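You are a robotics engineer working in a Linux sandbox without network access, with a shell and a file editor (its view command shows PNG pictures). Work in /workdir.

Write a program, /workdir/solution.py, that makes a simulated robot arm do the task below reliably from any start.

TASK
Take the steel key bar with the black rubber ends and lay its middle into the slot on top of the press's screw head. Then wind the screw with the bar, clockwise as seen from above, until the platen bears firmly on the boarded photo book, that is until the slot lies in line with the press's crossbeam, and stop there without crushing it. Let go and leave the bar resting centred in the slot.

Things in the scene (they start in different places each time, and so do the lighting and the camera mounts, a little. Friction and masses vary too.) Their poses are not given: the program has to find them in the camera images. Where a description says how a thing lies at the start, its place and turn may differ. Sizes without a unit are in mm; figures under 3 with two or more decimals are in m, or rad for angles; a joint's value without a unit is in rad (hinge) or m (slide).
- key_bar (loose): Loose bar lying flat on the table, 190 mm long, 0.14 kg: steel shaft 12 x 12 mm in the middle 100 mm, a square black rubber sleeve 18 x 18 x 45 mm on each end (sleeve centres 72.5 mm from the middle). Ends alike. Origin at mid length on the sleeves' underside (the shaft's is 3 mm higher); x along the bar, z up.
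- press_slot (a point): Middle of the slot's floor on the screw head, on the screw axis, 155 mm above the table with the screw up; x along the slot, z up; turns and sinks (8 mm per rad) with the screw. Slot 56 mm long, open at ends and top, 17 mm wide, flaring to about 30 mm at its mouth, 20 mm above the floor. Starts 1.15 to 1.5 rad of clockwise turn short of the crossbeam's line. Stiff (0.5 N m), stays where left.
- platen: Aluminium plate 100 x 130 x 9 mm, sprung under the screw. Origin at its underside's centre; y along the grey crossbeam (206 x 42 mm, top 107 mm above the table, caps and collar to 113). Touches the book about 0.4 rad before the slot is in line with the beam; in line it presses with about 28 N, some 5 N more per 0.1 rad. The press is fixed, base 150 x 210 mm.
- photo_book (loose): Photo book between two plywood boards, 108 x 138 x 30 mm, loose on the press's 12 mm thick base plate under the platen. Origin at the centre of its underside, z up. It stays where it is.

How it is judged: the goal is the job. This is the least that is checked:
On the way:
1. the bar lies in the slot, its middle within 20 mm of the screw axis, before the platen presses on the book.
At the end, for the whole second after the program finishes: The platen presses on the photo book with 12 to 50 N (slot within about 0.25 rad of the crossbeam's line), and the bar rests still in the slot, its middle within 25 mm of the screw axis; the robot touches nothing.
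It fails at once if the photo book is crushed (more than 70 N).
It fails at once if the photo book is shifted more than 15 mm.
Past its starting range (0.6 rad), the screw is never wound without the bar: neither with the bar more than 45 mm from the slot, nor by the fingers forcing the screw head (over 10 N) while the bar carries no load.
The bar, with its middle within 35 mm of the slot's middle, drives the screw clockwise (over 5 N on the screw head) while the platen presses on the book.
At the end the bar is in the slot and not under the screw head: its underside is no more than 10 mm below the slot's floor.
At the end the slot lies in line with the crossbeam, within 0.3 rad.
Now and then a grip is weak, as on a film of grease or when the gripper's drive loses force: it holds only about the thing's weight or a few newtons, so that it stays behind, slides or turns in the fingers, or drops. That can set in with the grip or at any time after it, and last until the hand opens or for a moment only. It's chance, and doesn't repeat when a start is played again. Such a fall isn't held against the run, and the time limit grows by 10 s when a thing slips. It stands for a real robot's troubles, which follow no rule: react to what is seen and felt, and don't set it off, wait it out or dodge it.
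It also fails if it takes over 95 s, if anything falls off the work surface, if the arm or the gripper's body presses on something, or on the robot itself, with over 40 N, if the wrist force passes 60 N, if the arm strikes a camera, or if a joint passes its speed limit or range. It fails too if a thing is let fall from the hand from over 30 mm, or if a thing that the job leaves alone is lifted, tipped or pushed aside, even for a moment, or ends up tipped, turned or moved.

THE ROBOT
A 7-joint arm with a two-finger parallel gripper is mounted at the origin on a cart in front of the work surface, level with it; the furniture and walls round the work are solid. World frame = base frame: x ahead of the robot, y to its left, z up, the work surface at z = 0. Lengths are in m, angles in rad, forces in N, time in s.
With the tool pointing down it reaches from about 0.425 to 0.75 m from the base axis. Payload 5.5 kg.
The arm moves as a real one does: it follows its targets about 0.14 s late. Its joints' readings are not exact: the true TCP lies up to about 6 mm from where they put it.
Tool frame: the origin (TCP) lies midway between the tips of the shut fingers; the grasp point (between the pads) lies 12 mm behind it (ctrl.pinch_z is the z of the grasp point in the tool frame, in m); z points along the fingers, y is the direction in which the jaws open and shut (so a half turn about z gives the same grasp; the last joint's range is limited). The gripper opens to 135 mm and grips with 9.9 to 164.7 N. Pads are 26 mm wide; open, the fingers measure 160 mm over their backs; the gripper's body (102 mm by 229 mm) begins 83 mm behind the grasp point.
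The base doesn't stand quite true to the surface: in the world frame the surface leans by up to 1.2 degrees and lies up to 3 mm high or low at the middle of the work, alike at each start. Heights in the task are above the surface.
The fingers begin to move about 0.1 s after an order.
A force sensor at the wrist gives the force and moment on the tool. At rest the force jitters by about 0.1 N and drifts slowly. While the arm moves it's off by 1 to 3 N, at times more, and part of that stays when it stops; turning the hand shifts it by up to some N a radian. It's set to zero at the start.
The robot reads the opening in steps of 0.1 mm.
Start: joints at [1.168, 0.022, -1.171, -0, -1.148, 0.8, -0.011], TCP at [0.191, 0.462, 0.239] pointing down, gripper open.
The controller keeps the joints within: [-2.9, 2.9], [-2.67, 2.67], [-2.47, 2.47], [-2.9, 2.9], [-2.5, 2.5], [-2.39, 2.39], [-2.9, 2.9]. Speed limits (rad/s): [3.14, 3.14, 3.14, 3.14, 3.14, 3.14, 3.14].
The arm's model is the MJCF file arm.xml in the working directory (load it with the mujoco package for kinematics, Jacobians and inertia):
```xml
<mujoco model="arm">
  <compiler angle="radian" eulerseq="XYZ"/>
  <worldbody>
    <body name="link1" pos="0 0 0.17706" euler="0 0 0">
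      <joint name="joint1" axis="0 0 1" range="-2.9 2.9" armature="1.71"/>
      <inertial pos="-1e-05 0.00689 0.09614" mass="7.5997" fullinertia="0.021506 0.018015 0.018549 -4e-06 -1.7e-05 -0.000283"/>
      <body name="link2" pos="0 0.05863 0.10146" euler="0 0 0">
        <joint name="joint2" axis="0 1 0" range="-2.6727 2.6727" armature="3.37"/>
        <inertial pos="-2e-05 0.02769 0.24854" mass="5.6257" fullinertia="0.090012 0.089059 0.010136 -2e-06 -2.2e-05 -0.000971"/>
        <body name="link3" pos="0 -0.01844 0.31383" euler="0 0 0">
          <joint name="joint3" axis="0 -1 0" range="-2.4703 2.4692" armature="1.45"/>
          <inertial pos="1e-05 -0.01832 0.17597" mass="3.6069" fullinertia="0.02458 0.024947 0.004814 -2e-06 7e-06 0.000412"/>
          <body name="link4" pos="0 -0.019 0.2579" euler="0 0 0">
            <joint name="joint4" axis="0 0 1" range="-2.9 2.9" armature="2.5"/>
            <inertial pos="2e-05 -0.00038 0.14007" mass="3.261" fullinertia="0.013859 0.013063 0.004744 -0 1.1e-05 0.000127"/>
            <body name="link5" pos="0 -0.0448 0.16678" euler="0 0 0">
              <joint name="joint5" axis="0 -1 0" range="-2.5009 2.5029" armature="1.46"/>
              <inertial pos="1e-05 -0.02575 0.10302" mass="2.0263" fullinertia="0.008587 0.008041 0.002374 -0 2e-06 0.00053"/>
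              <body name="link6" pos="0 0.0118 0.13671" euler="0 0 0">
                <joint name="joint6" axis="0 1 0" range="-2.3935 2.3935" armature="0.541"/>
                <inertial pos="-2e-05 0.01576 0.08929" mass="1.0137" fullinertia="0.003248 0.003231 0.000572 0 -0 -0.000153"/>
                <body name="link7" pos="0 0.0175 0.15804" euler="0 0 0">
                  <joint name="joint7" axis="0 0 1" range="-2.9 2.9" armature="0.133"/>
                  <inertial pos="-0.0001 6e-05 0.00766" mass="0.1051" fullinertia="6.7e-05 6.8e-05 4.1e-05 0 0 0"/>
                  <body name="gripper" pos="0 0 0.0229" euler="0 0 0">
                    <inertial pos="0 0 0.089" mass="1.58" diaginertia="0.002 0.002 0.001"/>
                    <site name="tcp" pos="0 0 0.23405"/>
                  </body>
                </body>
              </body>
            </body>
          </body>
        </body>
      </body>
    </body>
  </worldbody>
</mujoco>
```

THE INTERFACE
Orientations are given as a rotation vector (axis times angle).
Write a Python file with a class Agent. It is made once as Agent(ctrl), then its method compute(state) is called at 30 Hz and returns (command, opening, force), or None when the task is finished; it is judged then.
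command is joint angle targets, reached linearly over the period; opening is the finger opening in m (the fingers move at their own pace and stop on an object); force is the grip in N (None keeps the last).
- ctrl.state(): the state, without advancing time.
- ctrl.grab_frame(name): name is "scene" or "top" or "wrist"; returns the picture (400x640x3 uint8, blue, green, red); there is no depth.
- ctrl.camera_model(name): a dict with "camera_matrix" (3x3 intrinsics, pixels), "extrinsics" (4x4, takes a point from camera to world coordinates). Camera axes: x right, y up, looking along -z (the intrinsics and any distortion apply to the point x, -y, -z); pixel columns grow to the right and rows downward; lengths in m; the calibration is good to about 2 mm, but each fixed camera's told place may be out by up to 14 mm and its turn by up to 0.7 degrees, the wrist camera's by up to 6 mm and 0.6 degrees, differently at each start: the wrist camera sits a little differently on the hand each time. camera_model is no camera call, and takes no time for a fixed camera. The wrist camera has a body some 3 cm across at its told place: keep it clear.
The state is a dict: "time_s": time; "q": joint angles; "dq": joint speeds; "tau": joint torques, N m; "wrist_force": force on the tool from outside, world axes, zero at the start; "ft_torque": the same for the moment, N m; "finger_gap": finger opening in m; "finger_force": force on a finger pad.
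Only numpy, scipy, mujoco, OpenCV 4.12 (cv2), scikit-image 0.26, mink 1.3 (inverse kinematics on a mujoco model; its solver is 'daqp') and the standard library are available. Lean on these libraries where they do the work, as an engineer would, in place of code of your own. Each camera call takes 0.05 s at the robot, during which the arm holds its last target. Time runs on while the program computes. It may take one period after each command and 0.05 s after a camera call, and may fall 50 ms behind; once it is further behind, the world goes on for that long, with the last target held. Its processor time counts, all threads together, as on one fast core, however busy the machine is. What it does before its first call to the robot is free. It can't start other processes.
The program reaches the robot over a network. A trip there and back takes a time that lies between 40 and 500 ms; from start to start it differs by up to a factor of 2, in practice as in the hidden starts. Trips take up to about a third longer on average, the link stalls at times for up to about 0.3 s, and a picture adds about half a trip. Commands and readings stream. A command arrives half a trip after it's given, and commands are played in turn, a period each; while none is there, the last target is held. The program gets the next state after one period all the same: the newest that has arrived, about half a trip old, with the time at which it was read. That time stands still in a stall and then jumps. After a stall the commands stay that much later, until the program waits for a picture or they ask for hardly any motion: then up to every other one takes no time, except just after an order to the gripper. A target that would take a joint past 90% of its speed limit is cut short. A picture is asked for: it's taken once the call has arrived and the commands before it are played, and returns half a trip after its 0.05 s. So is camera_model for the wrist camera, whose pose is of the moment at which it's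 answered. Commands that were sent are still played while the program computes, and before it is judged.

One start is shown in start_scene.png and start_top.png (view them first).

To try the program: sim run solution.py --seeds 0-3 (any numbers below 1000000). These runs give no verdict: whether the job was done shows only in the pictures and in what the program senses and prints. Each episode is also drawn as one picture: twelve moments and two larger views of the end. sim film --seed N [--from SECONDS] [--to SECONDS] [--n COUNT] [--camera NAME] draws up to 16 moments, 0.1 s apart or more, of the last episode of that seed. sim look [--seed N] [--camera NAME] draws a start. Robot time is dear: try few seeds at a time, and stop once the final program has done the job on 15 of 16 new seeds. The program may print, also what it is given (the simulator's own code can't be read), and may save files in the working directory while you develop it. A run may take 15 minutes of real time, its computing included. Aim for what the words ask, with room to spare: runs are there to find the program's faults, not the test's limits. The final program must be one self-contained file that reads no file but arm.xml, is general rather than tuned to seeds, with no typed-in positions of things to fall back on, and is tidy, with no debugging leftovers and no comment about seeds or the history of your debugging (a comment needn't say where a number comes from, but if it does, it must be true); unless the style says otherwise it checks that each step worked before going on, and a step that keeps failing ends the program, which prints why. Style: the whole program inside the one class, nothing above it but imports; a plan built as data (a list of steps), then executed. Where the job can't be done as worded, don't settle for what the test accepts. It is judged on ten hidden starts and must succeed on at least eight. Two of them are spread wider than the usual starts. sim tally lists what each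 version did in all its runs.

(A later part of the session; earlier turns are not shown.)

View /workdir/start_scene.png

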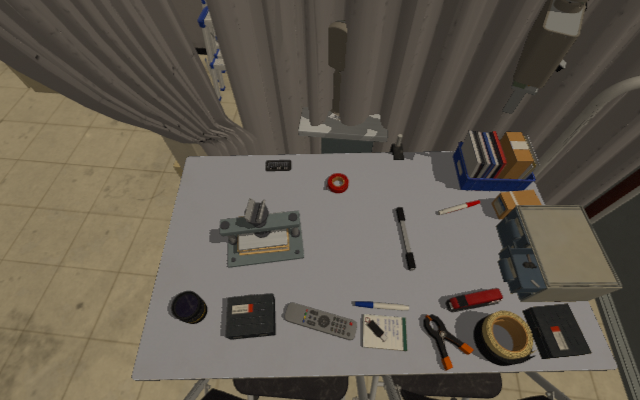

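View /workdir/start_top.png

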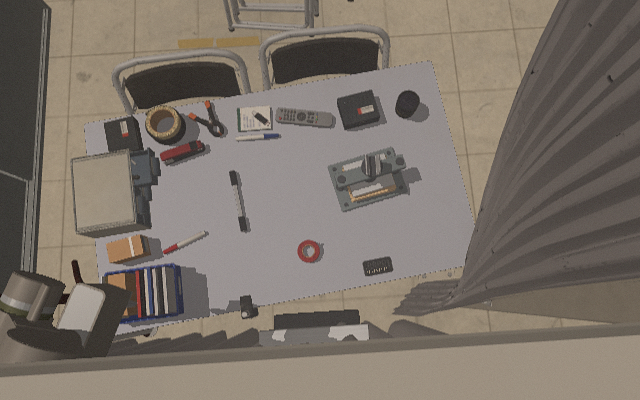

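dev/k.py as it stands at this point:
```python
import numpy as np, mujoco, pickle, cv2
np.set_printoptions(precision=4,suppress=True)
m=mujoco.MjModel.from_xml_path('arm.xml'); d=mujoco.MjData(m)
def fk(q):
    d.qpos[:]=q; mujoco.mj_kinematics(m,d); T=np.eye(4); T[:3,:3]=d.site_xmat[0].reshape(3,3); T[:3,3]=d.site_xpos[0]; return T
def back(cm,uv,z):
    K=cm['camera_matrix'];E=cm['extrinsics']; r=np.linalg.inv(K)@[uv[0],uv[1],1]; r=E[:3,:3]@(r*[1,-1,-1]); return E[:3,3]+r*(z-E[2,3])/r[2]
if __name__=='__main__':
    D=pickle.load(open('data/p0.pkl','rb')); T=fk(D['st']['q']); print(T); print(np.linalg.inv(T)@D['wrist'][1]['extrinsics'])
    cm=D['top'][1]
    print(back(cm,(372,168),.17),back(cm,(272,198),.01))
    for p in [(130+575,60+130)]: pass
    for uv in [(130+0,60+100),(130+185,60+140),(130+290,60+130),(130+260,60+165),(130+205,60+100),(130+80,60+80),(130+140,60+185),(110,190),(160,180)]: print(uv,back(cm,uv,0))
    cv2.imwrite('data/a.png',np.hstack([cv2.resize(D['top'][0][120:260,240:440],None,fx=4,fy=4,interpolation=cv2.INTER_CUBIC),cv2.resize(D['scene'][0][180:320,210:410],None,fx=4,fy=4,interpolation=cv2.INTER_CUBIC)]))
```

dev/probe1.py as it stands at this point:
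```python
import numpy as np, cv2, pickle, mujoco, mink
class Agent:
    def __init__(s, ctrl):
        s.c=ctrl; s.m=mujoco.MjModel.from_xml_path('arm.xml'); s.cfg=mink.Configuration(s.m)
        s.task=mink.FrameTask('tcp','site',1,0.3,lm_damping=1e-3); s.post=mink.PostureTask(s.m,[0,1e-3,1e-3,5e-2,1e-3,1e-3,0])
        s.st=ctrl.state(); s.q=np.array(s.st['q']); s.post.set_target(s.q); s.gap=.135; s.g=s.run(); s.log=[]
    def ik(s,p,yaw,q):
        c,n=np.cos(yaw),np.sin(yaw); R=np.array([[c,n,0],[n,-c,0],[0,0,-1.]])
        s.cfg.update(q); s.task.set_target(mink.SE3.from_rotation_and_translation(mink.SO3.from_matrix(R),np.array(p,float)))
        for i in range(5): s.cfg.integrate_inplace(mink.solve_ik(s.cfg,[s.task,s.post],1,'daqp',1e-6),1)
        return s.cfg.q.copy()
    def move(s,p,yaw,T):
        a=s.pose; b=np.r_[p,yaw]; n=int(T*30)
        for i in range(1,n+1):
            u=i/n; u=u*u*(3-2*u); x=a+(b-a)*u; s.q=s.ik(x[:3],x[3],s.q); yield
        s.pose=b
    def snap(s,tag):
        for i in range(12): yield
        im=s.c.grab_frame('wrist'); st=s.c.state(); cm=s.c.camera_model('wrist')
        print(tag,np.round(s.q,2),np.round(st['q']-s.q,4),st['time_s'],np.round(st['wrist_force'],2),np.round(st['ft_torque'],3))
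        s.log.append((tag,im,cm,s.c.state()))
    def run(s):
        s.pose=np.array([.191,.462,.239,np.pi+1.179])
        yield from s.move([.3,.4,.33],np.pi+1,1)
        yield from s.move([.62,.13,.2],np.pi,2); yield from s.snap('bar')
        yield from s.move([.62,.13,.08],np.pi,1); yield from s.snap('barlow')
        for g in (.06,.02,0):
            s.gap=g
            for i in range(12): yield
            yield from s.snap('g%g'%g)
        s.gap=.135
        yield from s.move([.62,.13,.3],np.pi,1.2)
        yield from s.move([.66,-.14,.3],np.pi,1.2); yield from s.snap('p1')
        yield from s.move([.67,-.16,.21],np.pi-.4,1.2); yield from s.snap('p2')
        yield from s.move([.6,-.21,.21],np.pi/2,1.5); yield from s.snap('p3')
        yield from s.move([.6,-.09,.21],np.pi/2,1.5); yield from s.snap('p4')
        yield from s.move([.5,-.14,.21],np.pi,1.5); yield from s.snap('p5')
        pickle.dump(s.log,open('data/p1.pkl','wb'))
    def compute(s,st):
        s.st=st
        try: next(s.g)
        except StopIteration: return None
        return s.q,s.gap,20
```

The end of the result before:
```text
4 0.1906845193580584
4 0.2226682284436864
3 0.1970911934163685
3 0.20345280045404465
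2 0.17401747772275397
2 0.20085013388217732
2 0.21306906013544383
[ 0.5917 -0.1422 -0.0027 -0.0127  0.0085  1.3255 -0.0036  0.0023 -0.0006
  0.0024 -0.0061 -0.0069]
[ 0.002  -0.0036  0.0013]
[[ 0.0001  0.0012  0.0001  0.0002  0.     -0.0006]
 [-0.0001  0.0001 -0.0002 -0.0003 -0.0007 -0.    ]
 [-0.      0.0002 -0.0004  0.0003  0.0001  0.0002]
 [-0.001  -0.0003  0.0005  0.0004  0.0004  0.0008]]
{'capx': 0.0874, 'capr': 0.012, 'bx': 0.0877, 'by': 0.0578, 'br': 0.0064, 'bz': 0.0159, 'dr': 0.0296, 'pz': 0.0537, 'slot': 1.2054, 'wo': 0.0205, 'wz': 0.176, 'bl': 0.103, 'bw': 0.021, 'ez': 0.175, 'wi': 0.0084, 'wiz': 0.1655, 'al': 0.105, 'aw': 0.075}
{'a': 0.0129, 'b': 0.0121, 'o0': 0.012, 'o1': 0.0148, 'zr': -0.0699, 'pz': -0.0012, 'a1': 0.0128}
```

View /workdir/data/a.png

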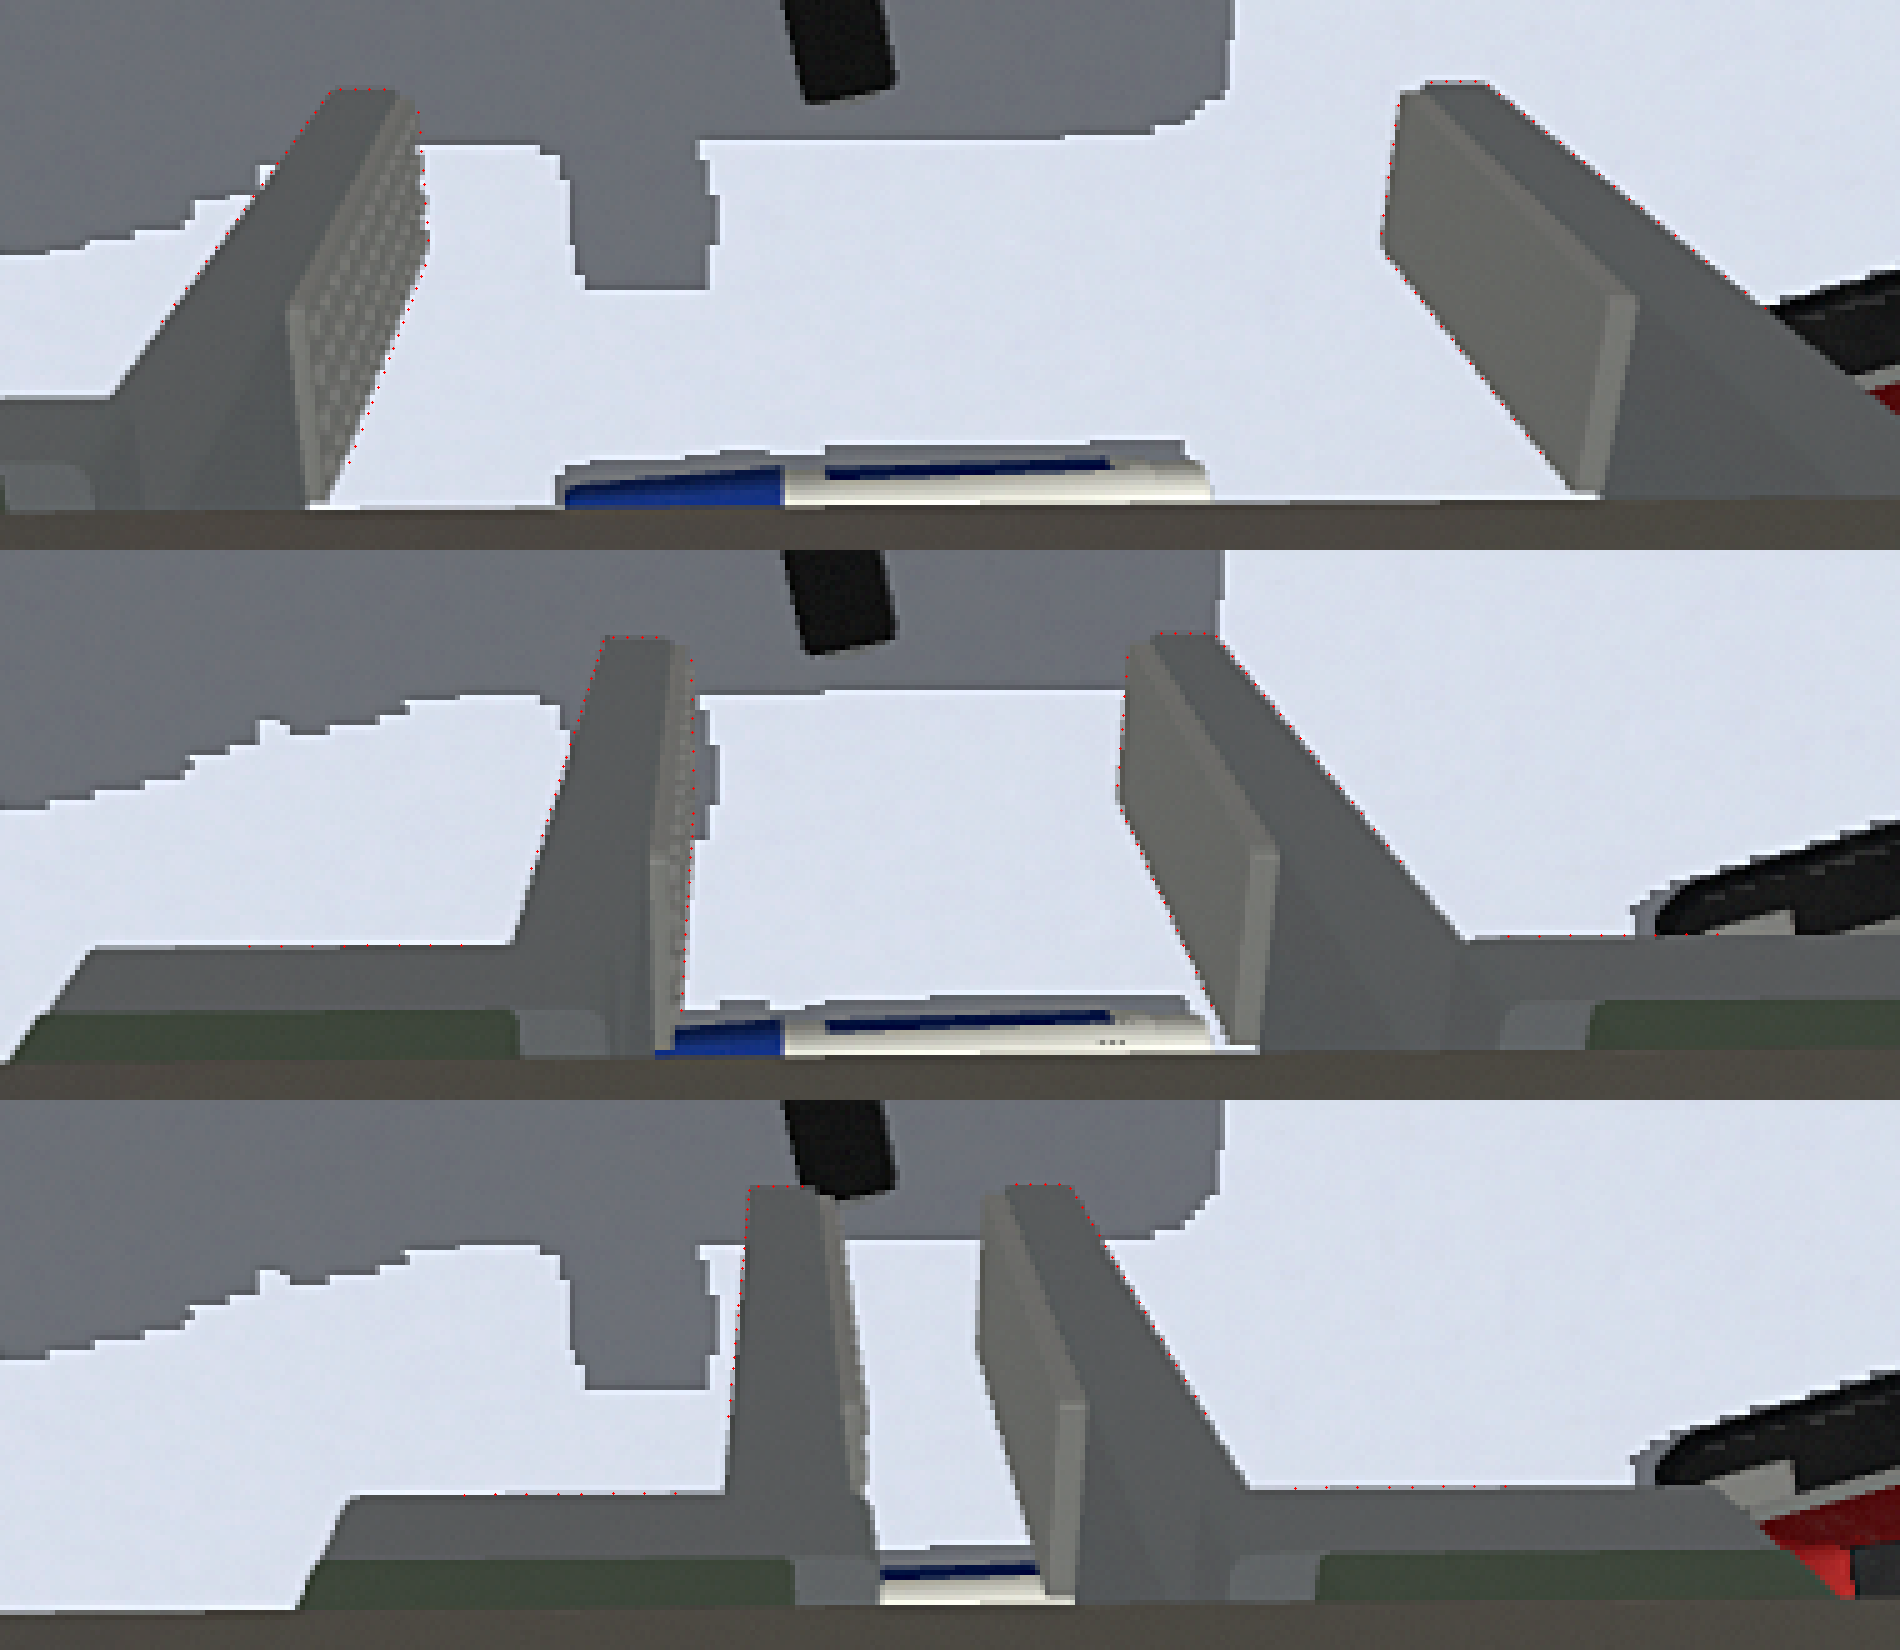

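```bash
cd /workdir; cat > solution.py <<'E'
from collections import Counter, namedtuple
from itertools import product

import cv2
import mink
import mujoco
import numpy as np
from scipy.ndimage import maximum_filter
from scipy.optimize import least_squares
from scipy.spatial.transform import Rotation


class Agent:
    """Lays the key bar into the slot of the press and winds the screw down with it.

    The fixed cameras find both things roughly. The wrist camera, calibrated against the
    fingers it sees, measures them by fitting their outlines. The bar is carried by a sleeve
    with the camera over its middle, let go in the slot and pushed round by one pad, so that
    the hand never binds it against the slot.

    Poses are arrays (x, y, z, yaw, pitch, roll); lengths are in m, angles in rad. The hand's
    frame here is the tool frame turned over: origin at the TCP, x towards the wrist camera,
    z up the fingers.
    """

    class Failed(Exception):
        """A step did not do what it should."""

    Step = namedtuple("Step", "name action recovery resume")
    View = namedtuple("View", "image intrinsics camera hand gap")

    RATE = 30
    TRIES = 4
    FLIP = np.diag([1.0, -1.0, -1.0, 1.0])

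    SLEEVE_AT, SLEEVE_LENGTH, SLEEVE_SIDE, SHAFT_SIDE = 0.0725, 0.045, 0.018, 0.012
    BEAM_TOP, CAP_TOP, SLOT_DEPTH, HEAD_RADIUS = 0.107, 0.113, 0.020, 0.030
    FLOOR_IN_LINE = 0.143   # height of the slot's floor when it is in line with the beam
    LEAD = 0.008            # sinking of the screw per rad
    PLAY = 0.088            # turn of the bar in the slot before it drives the screw

    WIDE, OPEN, GRIP_FORCE = 0.135, 0.042, 60.0
    TIP_DEPTH = 0.005       # fingertips below the bar's axis in a grasp
    TRAVEL_Z, HOVER_Z = 0.24, 0.13
    REACH = (0.425, 0.75)
    ANGLE_TOLERANCE, CENTRE_TOLERANCE = 0.04, 0.005

    def __init__(self, ctrl):
        cv2.setNumThreads(1)
        self.ctrl = ctrl
        model = mujoco.MjModel.from_xml_path("arm.xml")
        self.arm = mink.Configuration(model)
        self.limits = [mink.ConfigurationLimit(model)]
        self.tool_task = mink.FrameTask("tcp", "site", 1.0, 0.3, lm_damping=1e-3)
        self.posture_task = mink.PostureTask(model, [0, 1e-3, 1e-3, 5e-2, 1e-3, 1e-3, 0])

        self.state = ctrl.state()
        self.q = np.array(self.state["q"])
        self.posture_task.set_target(self.q)
        self.opening = self.WIDE
        self.hand = self._unwrapped(self._pose(self._forward(self.q)))
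        self.home = self.hand.copy()

        self.mount = self.told_mount = self.wrist_intrinsics = None  # wrist camera on the hand
        self.finger_views = []
        self.press = None       # origin on the table under the screw, x along the beam
        self.slot = None        # clockwise turn that the slot still lacks
        self.bar = None         # origin in the middle of its axis, x away from the held end
        self.held = None        # the bar in the hand's frame
        self.pick_site = None   # where the bar lay when it was gripped

        plan = [
            self.Step("survey the table", self._survey, self._stand_aside, "survey the table"),
            self.Step("measure the press", self._measure_press, self._stand_aside, "survey the table"),
            self.Step("grip the bar", self._grip_bar, self._find_bar_again, "grip the bar"),
            self.Step("lift the bar", self._lift_bar, self._put_bar_back, "grip the bar"),
            self.Step("lay the bar in the slot", self._lay_bar, self._put_bar_back, "grip the bar"),
            self.Step("check its seat", self._check_seat, self._find_bar_again, "grip the bar"),
            self.Step("centre the bar", self._centre_bar, None, "check its seat"),
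            self.Step("wind the screw", self._wind, None, "check its seat"),
            self.Step("leave the bar centred", self._centre_bar, None, "check its seat"),
            self.Step("withdraw", self._withdraw, None, "withdraw"),
        ]
        self.run = self._execute(plan)

    def compute(self, state):
        self.state = state
        try:
            next(self.run)
        except StopIteration:
            return None
        return self.q, self.opening, self.GRIP_FORCE

    def _execute(self, plan):
        """Runs the steps, which yield once per control period, and recovers from failed ones."""
        names = [step.name for step in plan]
        failures = Counter()
        index = 0
        while index < len(plan):
            step = plan[index]
            try:
                yield from step.action()
                index += 1
                continue
            except self.Failed as reason:
                self._say(f"could not {step.name}: {reason}")
            failures[step.name] += 1
            if failures[step.name] >= self.TRIES:
                self._say(f"giving up: '{step.name}' failed {self.TRIES} times")
                return
            try:
                if step.recovery:
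                    yield from step.recovery()
            except self.Failed as reason:
                self._say(f"giving up: no recovery, {reason}")
                return
            index = names.index(step.resume)
        self._say(f"done: slot {self.slot:+.3f} rad from the beam's line, "
                  f"bar {1000 * self._bar_in_slot()[0]:+.1f} mm from the screw axis")

    def _say(self, text):
        print(f"[{self.state['time_s']:5.1f} s] {text}")

    # ------------------------------------------------------------------ steps

    def _survey(self):
        views = self._fixed_views()
        self.press = self._search_table(views, self._press_sketch(), "press")
        self.bar = self._search_table(views, self._bar_sketch(), "bar")
        told = self.ctrl.camera_model("wrist")
        self.wrist_intrinsics = np.array(told["camera_matrix"])
        self.mount = self.told_mount = np.linalg.inv(self._forward(self.q)) @ told["extrinsics"]
        yield

    def _measure_press(self):
        """Looks down on the press for its pose and the slot's turn."""
        outward = np.arctan2(self.press[1], self.press[0])
        if np.sin(self.press[3] - outward) > 0:
            self.press[3] -= np.pi
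        over = self._compose([*self.press[:2], self.TRAVEL_Z - 0.02, outward + np.pi, 0, 0], x=-0.07)
        yield from self._travel(over)
        view = yield from self._look(calibrate=True)
        self.press = self._search_near(view, self._press_sketch(), self.press, 0.07, 0.25)
        self.slot = 1.3
        self._fit_press(view, loose=True)
        self._fit_slot(view, spread=np.pi / 2)
        self._fit_press(view)

    def _grip_bar(self):
        self.opening = self.WIDE
        grasp = self._choose_grasp()
        yield from self._travel(self._raised(grasp, max(self.HOVER_Z, grasp[2] + 0.08)))
        view = yield from self._look(calibrate=True)
        self.bar = self._search_near(view, self._bar_sketch(), self.bar, 0.07, 0.3)
        self.bar[2] = self._table_height(self.bar) + self.SLEEVE_SIDE / 2
        self.bar = self._fit_bar(view, self.bar, [0.01, 0.01, 0.002, 0.1, 0.02, 0.01])
        grasp = self._choose_grasp()
        self.opening = self.OPEN
        yield from self._move(self._raised(grasp, self.hand[2]))
        yield from self._move(self._raised(grasp, grasp[2] + 0.025))
        yield from self._move(grasp, speed=0.04, force_limit=15)
        yield from self._close()
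        self.pick_site = self.bar.copy()
        self.held = self._relative(self.hand, self.bar) * [1, 0, 1, 0, 1, 0]

    def _lift_bar(self):
        yield from self._move(self._raised(self.hand, self.hand[2] + 0.025))
        self._check_hold((yield from self._look()))

    def _lay_bar(self):
        above = self._hand_for(self._seat(height=self.SLOT_DEPTH + 0.012))
        yield from self._travel(above, watch_grip=True)
        view = yield from self._look()
        self._check_hold(view)
        self._fit_press(view, with_bar=True)
        yield from self._move(self._hand_for(self._seat(height=self.SLOT_DEPTH + 0.004)))
        yield from self._move(self._hand_for(self._seat(height=0.0005)), speed=0.025, force_limit=15)
        yield from self._wait(0.2)
        self.bar = self._compose(self.hand, *self.held)
        yield from self._open()

    def _check_seat(self):
        """Measures bar, press and slot, and makes sure that the bar lies on the slot's floor."""
        view = yield from self._look()
        self.bar = self._search_near(view, self._bar_sketch(self._seat()[2]), self._seat(), 0.05, 0.3)
        self.bar = self._fit_bar(view, self.bar, [0.01, 0.01, 0.004, 0.1, 0.03, 0.01])
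        self._fit_press(view, with_bar=True)
        self._fit_slot(view, spread=0.35, near=self._wrap(self.bar[3] - self.press[3], np.pi / 2, 0.6))
        along, across, up, turn = self._bar_in_slot()[:4]
        if abs(along) > 0.035 or abs(across) > 0.005 or abs(up) > 0.006 or abs(turn) > 0.2:
            raise self.Failed("the bar is not seated in the slot")

    def _centre_bar(self):
        """Slides the bar along the slot if its middle is off the screw axis."""
        for _ in range(self.TRIES):
            if abs(self._bar_in_slot()[0]) <= self.CENTRE_TOLERANCE:
                return
            self.held = np.array([self.SLEEVE_AT, 0, self.TIP_DEPTH, 0, 0, 0])
            yield from self._move(self._hand_for(self.bar), speed=0.05, force_limit=15)
            yield from self._close()
            yield from self._move(self._hand_for(self._seat(height=0.001)), speed=0.03, force_limit=25)
            yield from self._open()
            yield from self._check_seat()
        raise self.Failed("the bar stays off the screw axis")

    def _wind(self):
        """Pushes the sleeve round with one pad until the slot is seen in line with the beam."""
        bias = 0.0
        for _ in range(self.TRIES):
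            if abs(self.slot) <= self.ANGLE_TOLERANCE:
                return
            way = -np.sign(self.slot)
            start = self.slot + self._bar_in_slot()[3]
            end = way * self.PLAY + bias
            radius = self.SLEEVE_AT - self._bar_in_slot()[0]
            pad = (self.OPEN - self.SLEEVE_SIDE) / 2

            def pushing(angle, clearance=0.0):
                slot = self.slot + way * max(0.0, way * (angle - self.slot) - self.PLAY)
                bar = self._compose(self._seat(slot), yaw=angle - slot)
                hand = self._compose(bar, -radius, -way * (pad - clearance), -self.TIP_DEPTH)
                return self._unwrapped(hand)

            yield from self._move(pushing(start, 0.003), speed=0.05, force_limit=15)
            try:
                yield from self._move(pushing(start), speed=0.02, force_limit=25)
                yield from self._follow(lambda u: pushing(start + u * (end - start)),
                                        0.8 + abs(end - start) / 0.35, force_limit=35)
                yield from self._wait(0.2)
                yield from self._move(pushing(end, pad), speed=0.04)
            finally:
                turned = self._wrap(self.hand[3] - self.press[3], np.pi / 2, 0.6) - way * self.PLAY
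                self.slot = turned
            yield from self._check_seat()
            bias = np.clip(bias - self.slot, -0.1, 0.1)
        raise self.Failed(f"the slot stays {self.slot:+.2f} rad from the beam's line")

    def _withdraw(self):
        yield from self._move(self._raised(self.hand, self.hand[2] + 0.05), speed=0.08)
        yield from self._check_seat()

    # ------------------------------------------------------------------ recoveries

    def _stand_aside(self):
        """Clears the view of the fixed cameras."""
        yield from self._open()
        yield from self._travel(self.home)
        yield from self._wait(0.3)

    def _find_bar_again(self):
        yield from self._stand_aside()
        self.bar = self._search_table(self._fixed_views(), self._bar_sketch(), "bar")

    def _put_bar_back(self):
        yield from self._find_bar_again()

    # ------------------------------------------------------------------ grasping

    def _choose_grasp(self):
        """The hand's pose on the sleeve that is easiest to reach and keeps clear of the press."""
        options = []
        for half_turn, at in product((0, np.pi), (self.SLEEVE_AT - 0.005, self.SLEEVE_AT + 0.008)):
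            bar = self._compose(self.bar, yaw=half_turn)
            hand = self._unwrapped(self._compose(bar, x=-at, z=-self.TIP_DEPTH))
            radius = np.hypot(*hand[:2])
            twist = abs(self._wrist_twist(hand))
            cost = (twist + 10 * at + 100 * max(0, twist - 2.75)
                    + 40 * max(0, self.REACH[0] - radius, radius - self.REACH[1])
                    + 400 * max(0, 0.015 - self._clearance(hand)))
            options.append((cost, bar, hand))
        _, self.bar, hand = min(options, key=lambda option: option[0])
        return hand

    def _clearance(self, hand):
        """Distance between the press and the hand, with the fingers open for a grasp."""
        press = np.concatenate([self._rectangle(0.105, 0.075, 0.012), self._rectangle(0.069, 0.054, 0.06),
                                self._rectangle(0.103, 0.021, 0.085), self._rectangle(0.103, 0.021, self.CAP_TOP),
                                self._circle(0, 0, 0.14, 0.035), self._circle(0, 0, 0.175, 0.035)])
        points = self._placed(np.linalg.inv(self._matrix(hand)) @ self._matrix(self.press), press)
        boxes = [((0, 0, 0.035), (0.013, self.OPEN / 2 + 0.015, 0.035)),
                 ((0, 0, 0.085), (0.020, self.OPEN / 2 + 0.060, 0.015)),
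                 ((0, 0, 0.165), (0.051, 0.115, 0.070)),
                 (self.mount[:3, 3], (0.02, 0.02, 0.02))]
        gaps = [np.abs(points - centre) - half for centre, half in boxes]
        return min((np.linalg.norm(np.maximum(g, 0), axis=-1) + np.minimum(g.max(-1), 0)).min() for g in gaps)

    def _close(self):
        self.opening = 0.0
        for _ in range(3 * self.RATE):
            yield
            if self.state["finger_gap"] < self.SLEEVE_SIDE + 0.003:
                break
        yield from self._wait(0.2)
        if abs(self.state["finger_gap"] - self.SLEEVE_SIDE) > 0.004:
            raise self.Failed(f"the fingers stopped at {1000 * self.state['finger_gap']:.0f} mm")

    def _open(self):
        self.opening = self.OPEN
        yield from self._wait(0.5)

    def _check_hold(self, view):
        """Measures the bar in the hand, and fails if it has dropped or swung down."""
        if view.gap < self.SHAFT_SIDE / 2:
            raise self.Failed("the bar has dropped")
        hand = self._pose(view.hand)
        self.bar = self._fit_bar(view, self._compose(hand, *self.held), [0.004, 0.001, 0.001, 0.02, 0.05, 0.01])
        held = self._relative(hand, self.bar)
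        if abs(held[4] - self.held[4]) > 0.08:
            raise self.Failed("the bar has turned in the fingers")
        self.held = held

    def _hand_for(self, bar):
        """The hand's pose that brings the held bar to the given pose."""
        return self._unwrapped(self._pose(self._matrix(bar) @ np.linalg.inv(self._matrix(self.held))))

    def _seat(self, slot=None, height=0.0):
        """The bar's pose when centred in the slot, or the given height above that."""
        slot = self.slot if slot is None else slot
        return self._compose(self.press, z=self._floor(slot) + self.SHAFT_SIDE / 2 + height, yaw=slot)

    def _floor(self, slot):
        return self.FLOOR_IN_LINE + self.LEAD * slot

    def _bar_in_slot(self):
        return self._relative(self._seat(), self.bar)

    def _table_height(self, pose):
        normal = self._matrix(self.press)[:3, 2]
        return self.press[2] - normal[:2] @ (pose[:2] - self.press[:2]) / normal[2]

    # ------------------------------------------------------------------ motion

    def _forward(self, q):
        self.arm.update(q)
        return self.arm.get_transform_frame_to_world("tcp", "site").as_matrix() @ self.FLIP

    def _inverse(self, hand, q):
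        target = self._matrix(hand)
        self.tool_task.set_target(mink.SE3.from_matrix(target @ self.FLIP))
        self.arm.update(q)
        for _ in range(3):
            velocity = mink.solve_ik(self.arm, [self.tool_task, self.posture_task], 1.0, "daqp", 1e-6,
                                     limits=self.limits)
            self.arm.integrate_inplace(velocity, 1.0)
        solution = self.arm.q.copy()
        if np.abs(self._forward(solution) - target).max() > 0.01 or np.abs(solution - q).max() > 0.09:
            raise self.Failed("the pose is out of the arm's reach")
        return solution

    def _follow(self, path, duration, force_limit=None, watch_grip=False):
        """Moves the hand along path(0..1), and backs off if the wrist feels more than the limit."""
        ticks = max(2, round(duration * self.RATE))
        rest_force = np.array(self.state["wrist_force"])
        for u in np.arange(1, ticks + 1) / ticks:
            hand = path((1 - np.cos(np.pi * u)) / 2)
            self.q, self.hand = self._inverse(hand, self.q), hand
            yield
            if force_limit and np.linalg.norm(self.state["wrist_force"] - rest_force) > force_limit:
                yield from self._move(self._pose(self._forward(self.state["q"])))
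                raise self.Failed("the hand met resistance")

    def _duration(self, start, goal, speed):
        change = np.abs(goal - start)
        distance, turn = np.linalg.norm(change[:3]), change[3:].max()
        return max(0.2, distance / speed, 2.2 * np.sqrt(distance), turn / 1.2, 0.9 * np.sqrt(turn))

    def _move(self, goal, speed=0.3, **checks):
        start, goal = self.hand, self._unwrapped(goal)
        yield from self._follow(lambda u: start + u * (goal - start), self._duration(start, goal, speed), **checks)

    def _travel(self, goal, **checks):
        """Goes up, over and down, clear of the press."""
        if np.linalg.norm(goal[:2] - self.hand[:2]) > 0.04 or abs(self._unwrapped(goal)[3] - self.hand[3]) > 0.5:
            if self.hand[2] < self.TRAVEL_Z - 0.005:
                yield from self._move(self._raised(self.hand, self.TRAVEL_Z), **checks)
            yield from self._move(self._raised(goal, self.TRAVEL_Z), **checks)
        yield from self._move(goal, **checks)

    def _wait(self, seconds):
        for _ in range(round(seconds * self.RATE)):
            yield

    # ------------------------------------------------------------------ pictures

    def _fixed_views(self):
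        views = []
        for name in ("top", "scene"):
            told = self.ctrl.camera_model(name)
            views.append(self.View(self.ctrl.grab_frame(name).astype(np.float32),
                                   np.array(told["camera_matrix"]), np.array(told["extrinsics"]), None, None))
        return views

    def _look(self, calibrate=False):
        """A wrist picture, taken once the arm has come to rest."""
        yield from self._wait(0.4)
        image = self.ctrl.grab_frame("wrist").astype(np.float32)
        self.state = self.ctrl.state()
        hand, gap = self._forward(self.state["q"]), self.state["finger_gap"]
        if calibrate and len(self.finger_views) < 2:
            self.finger_views.append(self.View(image, self.wrist_intrinsics, self.told_mount, None, gap))
            self._calibrate()
        return self.View(image, self.wrist_intrinsics, hand @ self.mount, hand, gap)

    @staticmethod
    def _project(view, points):
        local = (points - view.camera[:3, 3]) @ view.camera[:3, :3] * [1, -1, -1]
        return (local[..., :2] / local[..., 2:]) @ view.intrinsics[:2, :2].T + view.intrinsics[:2, 2]

    @staticmethod
    def _sample(image, pixels):
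        grid = pixels.reshape(-1, pixels.shape[-2], 2).astype(np.float32)
        values = cv2.remap(image, grid, None, cv2.INTER_LINEAR, borderMode=cv2.BORDER_REPLICATE)
        return values.reshape(pixels.shape[:-1] + image.shape[2:])

    def _hidden(self, view, pieces, covers=()):
        """Which pieces of outline lie outside the picture, or behind the hand or a convex cover."""
        covers = list(covers)
        if view.hand is not None:
            inner, outer = view.gap / 2, view.gap / 2 + 0.014
            boxes = [((-0.013, 0.013), (side * inner, side * outer), (0, 0.07)) for side in (1, -1)]
            boxes.append(((-0.03, 0.013), (-0.2, 0.2), (0.07, 0.1)))
            covers += [self._placed(view.hand, np.array(list(product(*box)))) for box in boxes]
        mask = np.ones(view.image.shape[:2], np.uint8)
        mask[1:-1, 1:-1] = 0
        for cover in covers:
            hull = cv2.convexHull(np.round(self._project(view, cover.reshape(-1, 3))).astype(np.int32))
            cv2.fillConvexPoly(mask, hull, 1)
        mask = cv2.dilate(mask, np.ones((3, 3), np.uint8))
        return self._sample(mask.astype(np.float32), self._project(view, pieces)).mean(1) > 0.25

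    # ------------------------------------------------------------------ outlines
    # An outline is an array of short pieces, each a row of 3D points. Seen from above, the
    # darker side of a piece lies to the left of its direction.

    @staticmethod
    def _line(start, end, count):
        share = (np.arange(count)[:, None] + np.linspace(0.1, 0.9, 7)) / count
        return np.array(start) + share[..., None] * np.subtract(end, start)

    @staticmethod
    def _circle(x, y, z, radius, count=8):
        angle = 2 * np.pi * (np.arange(count)[:, None] + np.linspace(0.1, 0.9, 7)) / count
        return np.stack([x + radius * np.cos(angle), y + radius * np.sin(angle), np.full_like(angle, z)], -1)

    def _rectangle(self, half_x, half_y, z, piece=0.02):
        corners = np.array([(-half_x, -half_y, z), (half_x, -half_y, z), (half_x, half_y, z), (-half_x, half_y, z)])
        return np.concatenate([self._line(a, b, max(1, round(np.linalg.norm(b - a) / piece)))
                               for a, b in zip(corners, np.roll(corners, -1, 0))])

    def _press_sketch(self):
        """The press for a search: its outline and the height of its origin."""
        platen = self._rectangle(0.067, 0.052, 0.052)[:, ::-1]
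        beam = self._rectangle(0.103, 0.021, self.BEAM_TOP)
        return np.concatenate([
            self._rectangle(0.105, 0.075, 0.012, 0.025),
            platen[np.abs(platen[:, 3, 1]) > 0.025],
            beam[np.abs(beam[:, 3, 0]) > 0.03],
            *[self._circle(x, 0, self.CAP_TOP, 0.012) for x in (-0.0875, 0.0875)],
            self._circle(0, 0, 0.153, self.HEAD_RADIUS, 10)]), 0.0

    def _bar_sketch(self, z=SLEEVE_SIDE / 2):
        """The bar for a search: its sleeves' outline and the height of its origin."""
        sleeve = self._rectangle(self.SLEEVE_LENGTH / 2, self.SLEEVE_SIDE / 2, 0.004, 0.008)
        return np.concatenate([sleeve + (x, 0, 0) for x in (-self.SLEEVE_AT, self.SLEEVE_AT)]), z

    def _bar_outline(self, eye):
        """The sleeves' silhouettes as seen from a point in the bar's frame."""
        half, lines = self.SLEEVE_SIDE / 2, []
        for centre, side in product((-self.SLEEVE_AT, self.SLEEVE_AT), (1, -1)):
            z = -half + 0.0005 if side * eye[1] > half else half - 0.0005
            lines.append(self._line((centre + side * 0.021, side * half, z), (centre - side * 0.021, side * half, z), 4))
            x = centre + side * self.SLEEVE_LENGTH / 2
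            z = self.SHAFT_SIDE / 2 if side * (eye[0] - x) > 0 else half - 0.0005
            lines.append(self._line((x, -side * 0.006, z), (x, side * 0.006, z), 2))
        return np.concatenate(lines)

    def _finger_outline(self, gap):
        lines, inner = [], gap / 2
        for side in (1, -1):
            edges = [self._line((0.013, inner + 0.0115, 0), (0.013, inner + 0.004, 0), 2),
                     self._line((0.013, inner + 0.0144, 0.06), (0.013, inner + 0.012, 0), 5),
                     self._line((0.013, inner + 0.040, 0.07), (0.013, inner + 0.018, 0.07), 2),
                     self._line((0.010, inner, 0.0012), (-0.011, inner, 0.0012), 2),
                     self._line((-0.012, inner, 0.003), (-0.012, inner, 0.048), 4)]
            lines.append((np.concatenate(edges) * [1, side, 1])[:, ::side])
        return np.concatenate(lines)

    # ------------------------------------------------------------------ searching

    def _match(self, view, sketch, xs, ys, yaws):
        """How well the sketch agrees with the picture's edges, at each (yaw, y, x) of a level grid."""
        outline, z = sketch
        step = xs[1] - xs[0]
        margin = int(np.linalg.norm(outline[..., :2], axis=-1).max() / step) + 2
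        grid = np.meshgrid(*[a[0] + step * np.arange(-margin, len(a) + margin) for a in (xs, ys)])
        shade = cv2.GaussianBlur(np.log(view.image.mean(2) + 15), (0, 0), 0.6)
        slopes = {}
        for level in np.unique(outline[:, 0, 2]):
            plan = self._sample(shade, self._project(view, np.dstack([*grid, np.full_like(grid[0], z + level)])))
            dy, dx = np.gradient(cv2.GaussianBlur(plan, (0, 0), 0.8))
            size = np.hypot(dx, dy) + 0.06
            slopes[level] = dx / size, dy / size
        scores = np.zeros((len(yaws), len(ys), len(xs)), np.float32)
        for score, yaw in zip(scores, yaws):
            turned = self._placed(self._matrix([0, 0, 0, yaw, 0, 0]), outline)
            for piece, level in zip(turned, outline[:, 0, 2]):
                tx, ty = (piece[-1, :2] - piece[0, :2]) / np.linalg.norm(piece[-1, :2] - piece[0, :2])
                column, row = np.round(piece[3, :2] / step).astype(int) + margin
                dx, dy = (slope[row:row + len(ys), column:column + len(xs)] for slope in slopes[level])
                score += float(ty) * dx - float(tx) * dy
        return scores / len(outline)

    def _best(self, scores, xs, ys, yaws, z):
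        k, j, i = np.unravel_index(scores.argmax(), scores.shape)
        return np.array([xs[i], ys[j], z, yaws[k], 0, 0])

    def _search_table(self, views, sketch, name):
        """The pose within the arm's reach on which the fixed cameras agree best."""
        xs, ys = np.arange(0.28, 0.85, 0.004), np.arange(-0.55, 0.55, 0.004)
        yaws = np.arange(0, np.pi, np.pi / 40)
        scores = [self._match(view, sketch, xs, ys, yaws) for view in views]
        nearby = [maximum_filter(s, (3, 17, 17), mode=("wrap", "nearest", "nearest")) for s in scores]
        total = np.maximum(scores[0] + nearby[1], scores[1] + nearby[0]) / 2
        if total.max() < 0.22:
            raise self.Failed(f"the {name} is not to be seen")
        return self._best(total, xs, ys, yaws, sketch[1])

    def _search_near(self, view, sketch, guess, distance, turn):
        xs, ys = (centre + np.arange(-distance, distance, 0.002) for centre in guess[:2])
        yaws = guess[3] + np.arange(-turn, turn, 0.03)
        return self._best(self._match(view, sketch, xs, ys, yaws), xs, ys, yaws, sketch[1])

    # ------------------------------------------------------------------ fitting

    def _profiles(self, view, pieces, offsets):
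        """Pixels and normals of the pieces, and their mean colour at offsets to their right."""
        pixels = self._project(view, pieces)
        tangent = np.gradient(pixels, axis=1)
        normal = tangent[..., ::-1] * [-1, 1] / np.linalg.norm(tangent, axis=-1, keepdims=True)
        colours = self._sample(view.image, pixels[:, :, None] + normal[:, :, None] * offsets[:, None]).mean(1)
        return pixels, normal, colours

    def _find_edges(self, view, pieces, signed, reach):
        """The edge near each piece: its pixels, its normals and whether there is one."""
        offsets = np.arange(-reach - 1, reach + 1.1, 0.25)
        pixels, normal, colours = self._profiles(view, pieces, offsets)
        rise = (colours[:, 6:] - colours[:, :-6]).mean(2)
        level = (colours[:, 6:] + colours[:, :-6]).mean(2) / 2
        strength = np.where(signed[:, None], rise, np.abs(rise)) / np.sqrt((level + 10) * (level.mean(1)[:, None] + 10))
        offsets = offsets[3:-3]
        best = (strength * np.exp(-0.5 * (offsets / reach) ** 2)).argmax(1)
        found = (strength[np.arange(len(best)), best] > 0.08) & (best > 0) & (best < len(offsets) - 1)
        return pixels + normal * offsets[best, None, None], normal, found

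    def _fit(self, targets, guess, spread, reaches=(5, 3, 2, 2)):
        """Corrects a pose until the outlines (view, pieces, signed) lie on the pictures' edges.

        Returns the pose and the share of the pieces that then lie on an edge.
        """
        base, spread, change = self._matrix(guess), np.array(spread), np.zeros(6)

        def misses(change):
            frame = base @ self._matrix(change * spread)
            return np.concatenate([((self._project(view, self._placed(frame, pieces)) - at) * normal).sum(2).mean(1)[found]
                                   for (view, pieces, _), (at, normal, found) in zip(targets, edges)])

        for reach in reaches:
            frame = base @ self._matrix(change * spread)
            edges = [self._find_edges(view, self._placed(frame, pieces), signed, reach) for view, pieces, signed in targets]
            change = least_squares(lambda c: np.r_[misses(c), 0.5 * c], change, loss="soft_l1",
                                   f_scale=reach / 5, max_nfev=8, ftol=1e-4).x
        share = (np.abs(misses(change)) < 1.0).sum() / sum(len(pieces) for _, pieces, _ in targets)
        return self._compose(guess, *(change * spread)), share

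    def _calibrate(self):
        """Finds where the wrist camera really sits from where the fingers appear."""
        targets = [(view, self._finger_outline(view.gap)) for view in self.finger_views]
        shifts = np.array(list(product(np.arange(-0.009, 0.0091, 0.001), np.arange(-0.009, 0.0091, 0.001),
                                       np.arange(-0.006, 0.0061, 0.002))))
        scores = np.zeros(len(shifts))
        for view, pieces in targets:
            normal = self._profiles(view, pieces, np.zeros(1))[1][:, 3]
            slope = np.dstack(np.gradient(cv2.GaussianBlur(np.log(view.image.mean(2) + 15), (0, 0), 1.3))[::-1])
            slope /= np.linalg.norm(slope, axis=2, keepdims=True) + 0.02
            along = (self._sample(slope, self._project(view, pieces[:, 3] + shifts[:, None])) * normal).sum(2)
            scores += np.maximum(along, -0.6 * along).sum(1)
        lens = self.told_mount[:3, 3]
        fits = [(view, pieces - lens, np.zeros(len(pieces), bool)) for view, pieces in targets]
        pose, share = self._fit(fits, [*(lens + shifts[scores.argmax()]), 0, 0, 0], [0.004] * 3 + [0.005] * 3, (3, 2, 2))
        if share < 0.5:
            self.finger_views.pop()
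            raise self.Failed("the fingers are not to be seen")
        self.mount = np.linalg.inv(self._matrix(pose) @ self._matrix([*-lens, 0, 0, 0])) @ self.told_mount

    def _fit_bar(self, view, guess, spread):
        frame = self._matrix(guess)
        outline = self._bar_outline(self._placed(np.linalg.inv(frame), view.camera[:3, 3]))
        outline = outline[~self._hidden(view, self._placed(frame, outline))]
        if len(outline) < 8:
            raise self.Failed("the bar is out of sight")
        pose, share = self._fit([(view, outline, np.ones(len(outline), bool))], guess, spread)
        if share < 0.65:
            raise self.Failed("the bar is not where it should be")
        return pose

    def _fit_press(self, view, loose=False, with_bar=False):
        frame, floor = self._matrix(self.press), self._floor(self.slot)
        walls = self._placed(self._matrix([0, 0, floor, self.slot, 0, 0]),
                             np.array(list(product((-0.028, 0.028), (-0.021, 0.021), (0, self.SLOT_DEPTH)))))
        disc = self._circle(0, 0, floor, self.HEAD_RADIUS, 24)
        beam = self._rectangle(0.103, 0.021, self.BEAM_TOP - 0.001)
        caps = [self._circle(x, 0, self.CAP_TOP, 0.012) for x in (-0.0875, 0.0875)]
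        bolts = [self._circle(x, y, 0.016, 0.0064, 4) for x, y in product((-0.0877, 0.0877), (-0.0578, 0.0578))]
        base = self._rectangle(0.105, 0.075, 0.011)
        covers = [self._placed(frame, walls)]
        if with_bar:
            box = np.array(list(product((-0.096, 0.096), (-0.01, 0.01), (-0.009, 0.009))))
            covers.append(self._placed(self._matrix(self.bar), box))
        outline, signed = [], []
        for part, dark in [(disc, True), *[(c, True) for c in caps], (beam, False), *[(b, True) for b in bolts], (base, False)]:
            placed = self._placed(frame, part)
            outline.append(part[~self._hidden(view, placed, covers)])
            signed += [dark] * len(outline[-1])
            covers.append(placed)
        spread = [0.01, 0.01, 0.01, 0.05, 0.012, 0.012] if loose else [0.003, 0.003, 0.003, 0.01, 0.004, 0.004]
        pose, share = self._fit([(view, np.concatenate(outline), np.array(signed))], self.press, spread,
                                (7, 5, 3, 2) if loose else (4, 2, 2))
        if share < 0.5:
            raise self.Failed("the press is not where it should be")
        self.press = pose

    def _fit_slot(self, view, spread, near=0.6):
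        """Finds the slot's turn as the direction along which its two walls show the sharpest stripes."""
        angles = near + np.arange(-spread, spread, 0.008)
        across = np.arange(0.0095, 0.0235, 0.0005)
        strips = np.array([[[(x, side * y, 0) for x in np.linspace(-0.024, 0.024, 25)] for y in across] for side in (1, -1)])
        shade, frame = np.log(view.image.mean(2) + 15), self._matrix(self.press)
        scores = []
        for angle in angles:
            walls = frame @ self._matrix([0, 0, self._floor(self.slot) + 0.015, angle, 0, 0])
            stripes = self._sample(shade, self._project(view, self._placed(walls, strips))).mean(2)
            scores.append((np.diff(stripes, axis=1) ** 2).sum())
        scores = np.convolve(scores, np.hanning(7), "same")
        if scores.max() < 1.5 * np.median(scores):
            raise self.Failed("the slot is not to be seen")
        self.slot = angles[scores.argmax()]

    # ------------------------------------------------------------------ poses

    @staticmethod
    def _matrix(pose):
        frame = np.eye(4)
        frame[:3, :3] = Rotation.from_euler("ZYX", pose[3:]).as_matrix()
        frame[:3, 3] = pose[:3]
        return frame

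    @staticmethod
    def _pose(frame):
        return np.r_[frame[:3, 3], Rotation.from_matrix(frame[:3, :3]).as_euler("ZYX")]

    @staticmethod
    def _placed(frame, points):
        return points @ frame[:3, :3].T + frame[:3, 3]

    @staticmethod
    def _raised(pose, z):
        return np.r_[pose[:2], z, pose[3:]]

    @staticmethod
    def _wrap(angle, half_range=np.pi, centre=0.0):
        return (angle - centre + half_range) % (2 * half_range) - half_range + centre

    def _compose(self, pose, x=0.0, y=0.0, z=0.0, yaw=0.0, pitch=0.0, roll=0.0):
        return self._pose(self._matrix(pose) @ self._matrix([x, y, z, yaw, pitch, roll]))

    def _relative(self, reference, pose):
        return self._pose(np.linalg.inv(self._matrix(reference)) @ self._matrix(pose))

    def _wrist_twist(self, hand):
        """The last joint's angle, apart from its sign: zero with the camera facing the arm's base."""
        return self._wrap(hand[3] - np.arctan2(hand[1], hand[0]) - np.pi)

    def _unwrapped(self, hand):
        """The same pose, with the yaw that the last joint reaches without passing its limit."""
        return np.r_[hand[:3], np.arctan2(hand[1], hand[0]) + np.pi + self._wrist_twist(hand), hand[4:]]
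E
cat > dev/off.py <<'E'
import sys,pickle,time,numpy as np,cv2
sys.path.insert(0,'.'); from solution import Agent
np.set_printoptions(precision=4,suppress=True,linewidth=200)
D=pickle.load(open('data/p0.pkl','rb'))
class C:
    def state(s): return D['st']
    def camera_model(s,n): return D[n][1]
    def grab_frame(s,n): return D[n][0]
def make(): return Agent(C())
if __name__=='__main__':
    a=make(); t=time.time(); list(a._survey()); print(a.press,a.bar,time.time()-t)
    of=a._fit
    def f(*x,**k):
        t=time.time(); r=of(*x,**k); print('  fit',r,round(time.time()-t,3)); return r
    a._fit=f
    L=pickle.load(open('data/p1.pkl','rb'))
    for i in range(10):
        if L[i][3]['finger_gap']<.1: continue
        a.finger_views=[a.View(L[i][1].astype(np.float32),a.wrist_intrinsics,a.told_mount,None,L[i][3]['finger_gap'])]; t=time.time(); a._calibrate(); print(i,(a.mount-a.told_mount)[:3,3],time.time()-t)
    def V(i):
        h=a._forward(L[i][3]['q']); return a.View(L[i][1].astype(np.float32),a.wrist_intrinsics,h@a.mount,h,L[i][3]['finger_gap'])
    p0=a.press.copy()
    for i in (5,6,7,8):
        v=V(i); t=time.time(); a.press=a._search_near(v,a._press_sketch(),p0,.07,.25); a.slot=1.3; a._fit_press(v,loose=True); a._fit_slot(v,np.pi/2); a._fit_press(v); print(i,a.press,a.slot,a._seat(),time.time()-t)
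    for i in (0,1,5):
        v=V(i); b=a._search_near(v,a._bar_sketch(),a.bar,.07,.3); print(b,a._table_height(b)); a._fit_bar(v,b,[.01,.01,.005,.1,.02,.01])
E
python dev/off.py
```

```bash
cd /workdir; mkdir -p data/looks; for s in $(seq 100 159); do for c in top scene; do f=$(sim look --seed $s --camera $c | sed 's/picture: //'); mv $f data/looks/${c}_$s.png; done; done; ls data/looks | wc -l
```

```text
[ 0.596  -0.138   0.      1.3352  0.      0.    ] [0.556  0.11   0.009  0.1571 0.     0.    ] 0.7606830596923828
  fit (array([0.0941, 0.0154, 0.1948, 0.0057, 0.0021, 0.0051]), np.float64(0.9)) 0.012
0 [ 0.0023  0.003  -0.0012] 0.031104087829589844
  fit (array([0.0941, 0.015 , 0.195 , 0.0046, 0.001 , 0.0068]), np.float64(1.0)) 0.01
1 [ 0.0023  0.0034 -0.0015] 0.02659153938293457
  fit (array([0.0941, 0.0153, 0.1954, 0.0046, 0.0005, 0.0057]), np.float64(1.0)) 0.011
5 [ 0.0022  0.0031 -0.0018] 0.026755094528198242
  fit (array([ 0.0939,  0.0153,  0.1951,  0.0057, -0.    ,  0.0057]), np.float64(0.9666666666666667)) 0.011
6 [ 0.0024  0.003  -0.0016] 0.02797389030456543
  fit (array([0.0937, 0.0153, 0.1948, 0.0053, 0.0003, 0.0049]), np.float64(0.6333333333333333)) 0.011
7 [ 0.0026  0.003  -0.0013] 0.026880502700805664
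  fit (array([0.094 , 0.0142, 0.1949, 0.0029, 0.0011, 0.0094]), np.float64(0.7)) 0.011
8 [ 0.0023  0.0042 -0.0014] 0.026286602020263672
  fit (array([0.0941, 0.0149, 0.195 , 0.0044, 0.0016, 0.0065]), np.float64(0.8666666666666667)) 0.011
9 [ 0.0022  0.0035 -0.0015] 0.027922630310058594
  fit (array([ 0.5918, -0.1436, -0.003 ,  1.325 ,  0.0146, -0.0037]), np.float64(1.0)) 0.019
  fit (array([ 0.5918, -0.1437, -0.003 ,  1.3251,  0.0153, -0.0037]), np.float64(1.0)) 0.011
5 [ 0.5918 -0.1437 -0.003   1.3251  0.0153 -0.0037] 1.1972036732051055 [ 0.5918 -0.1412  0.1556  2.5224  0.009   0.0129] 0.12359786033630371
  fit (array([ 0.5913, -0.1426, -0.0033,  1.3263,  0.0153, -0.0034]), np.float64(0.9882352941176471)) 0.017
  fit (array([ 0.5912, -0.1426, -0.0034,  1.3263,  0.0156, -0.0026]), np.float64(1.0)) 0.012
6 [ 0.5912 -0.1426 -0.0034  1.3263  0.0156 -0.0026] 1.2052036732051055 [ 0.5914 -0.1401  0.1552  2.5316  0.008   0.0137] 0.11774230003356934
  fit (array([ 0.5911, -0.1422, -0.0032,  1.3262,  0.013 , -0.0025]), np.float64(0.9879518072289156)) 0.018
  fit (array([ 0.591 , -0.1423, -0.0031,  1.3263,  0.0128, -0.0026]), np.float64(0.9878048780487805)) 0.012
7 [ 0.591  -0.1423 -0.0031  1.3263  0.0128 -0.0026] 1.1972036732051055 [ 0.5911 -0.1402  0.1555  2.5236  0.007   0.0109] 0.11924123764038086
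  fit (array([ 0.5917, -0.1417, -0.0024,  1.3265,  0.0225, -0.0071]), np.float64(0.890625)) 0.017
  fit (array([ 0.5917, -0.1417, -0.0023,  1.3264,  0.0212, -0.0068]), np.float64(0.9047619047619048)) 0.011
8 [ 0.5917 -0.1417 -0.0023  1.3264  0.0212 -0.0068] 1.2052036732051055 [ 0.5915 -0.1381  0.1563  2.5318  0.0139  0.0174] 0.11639165878295898
[0.548  0.106  0.009  0.2171 0.     0.    ] -0.007884020366353838
  fit (array([0.5472, 0.107 , 0.0042, 0.2025, 0.0009, 0.0001]), np.float64(1.0)) 0.014
[0.546  0.108  0.009  0.2171 0.     0.    ] -0.00793132713937578
  fit (array([ 0.5464,  0.1076,  0.0037,  0.2048, -0.0016,  0.0001]), np.float64(1.0)) 0.014
[0.548  0.096  0.009  0.2771 0.     0.    ] -0.00766200932493455
  fit (array([ 0.5489,  0.0991,  0.0007,  0.3094, -0.0082,  0.0007]), np.float64(0.7083333333333334)) 0.013
```

```text
120
```

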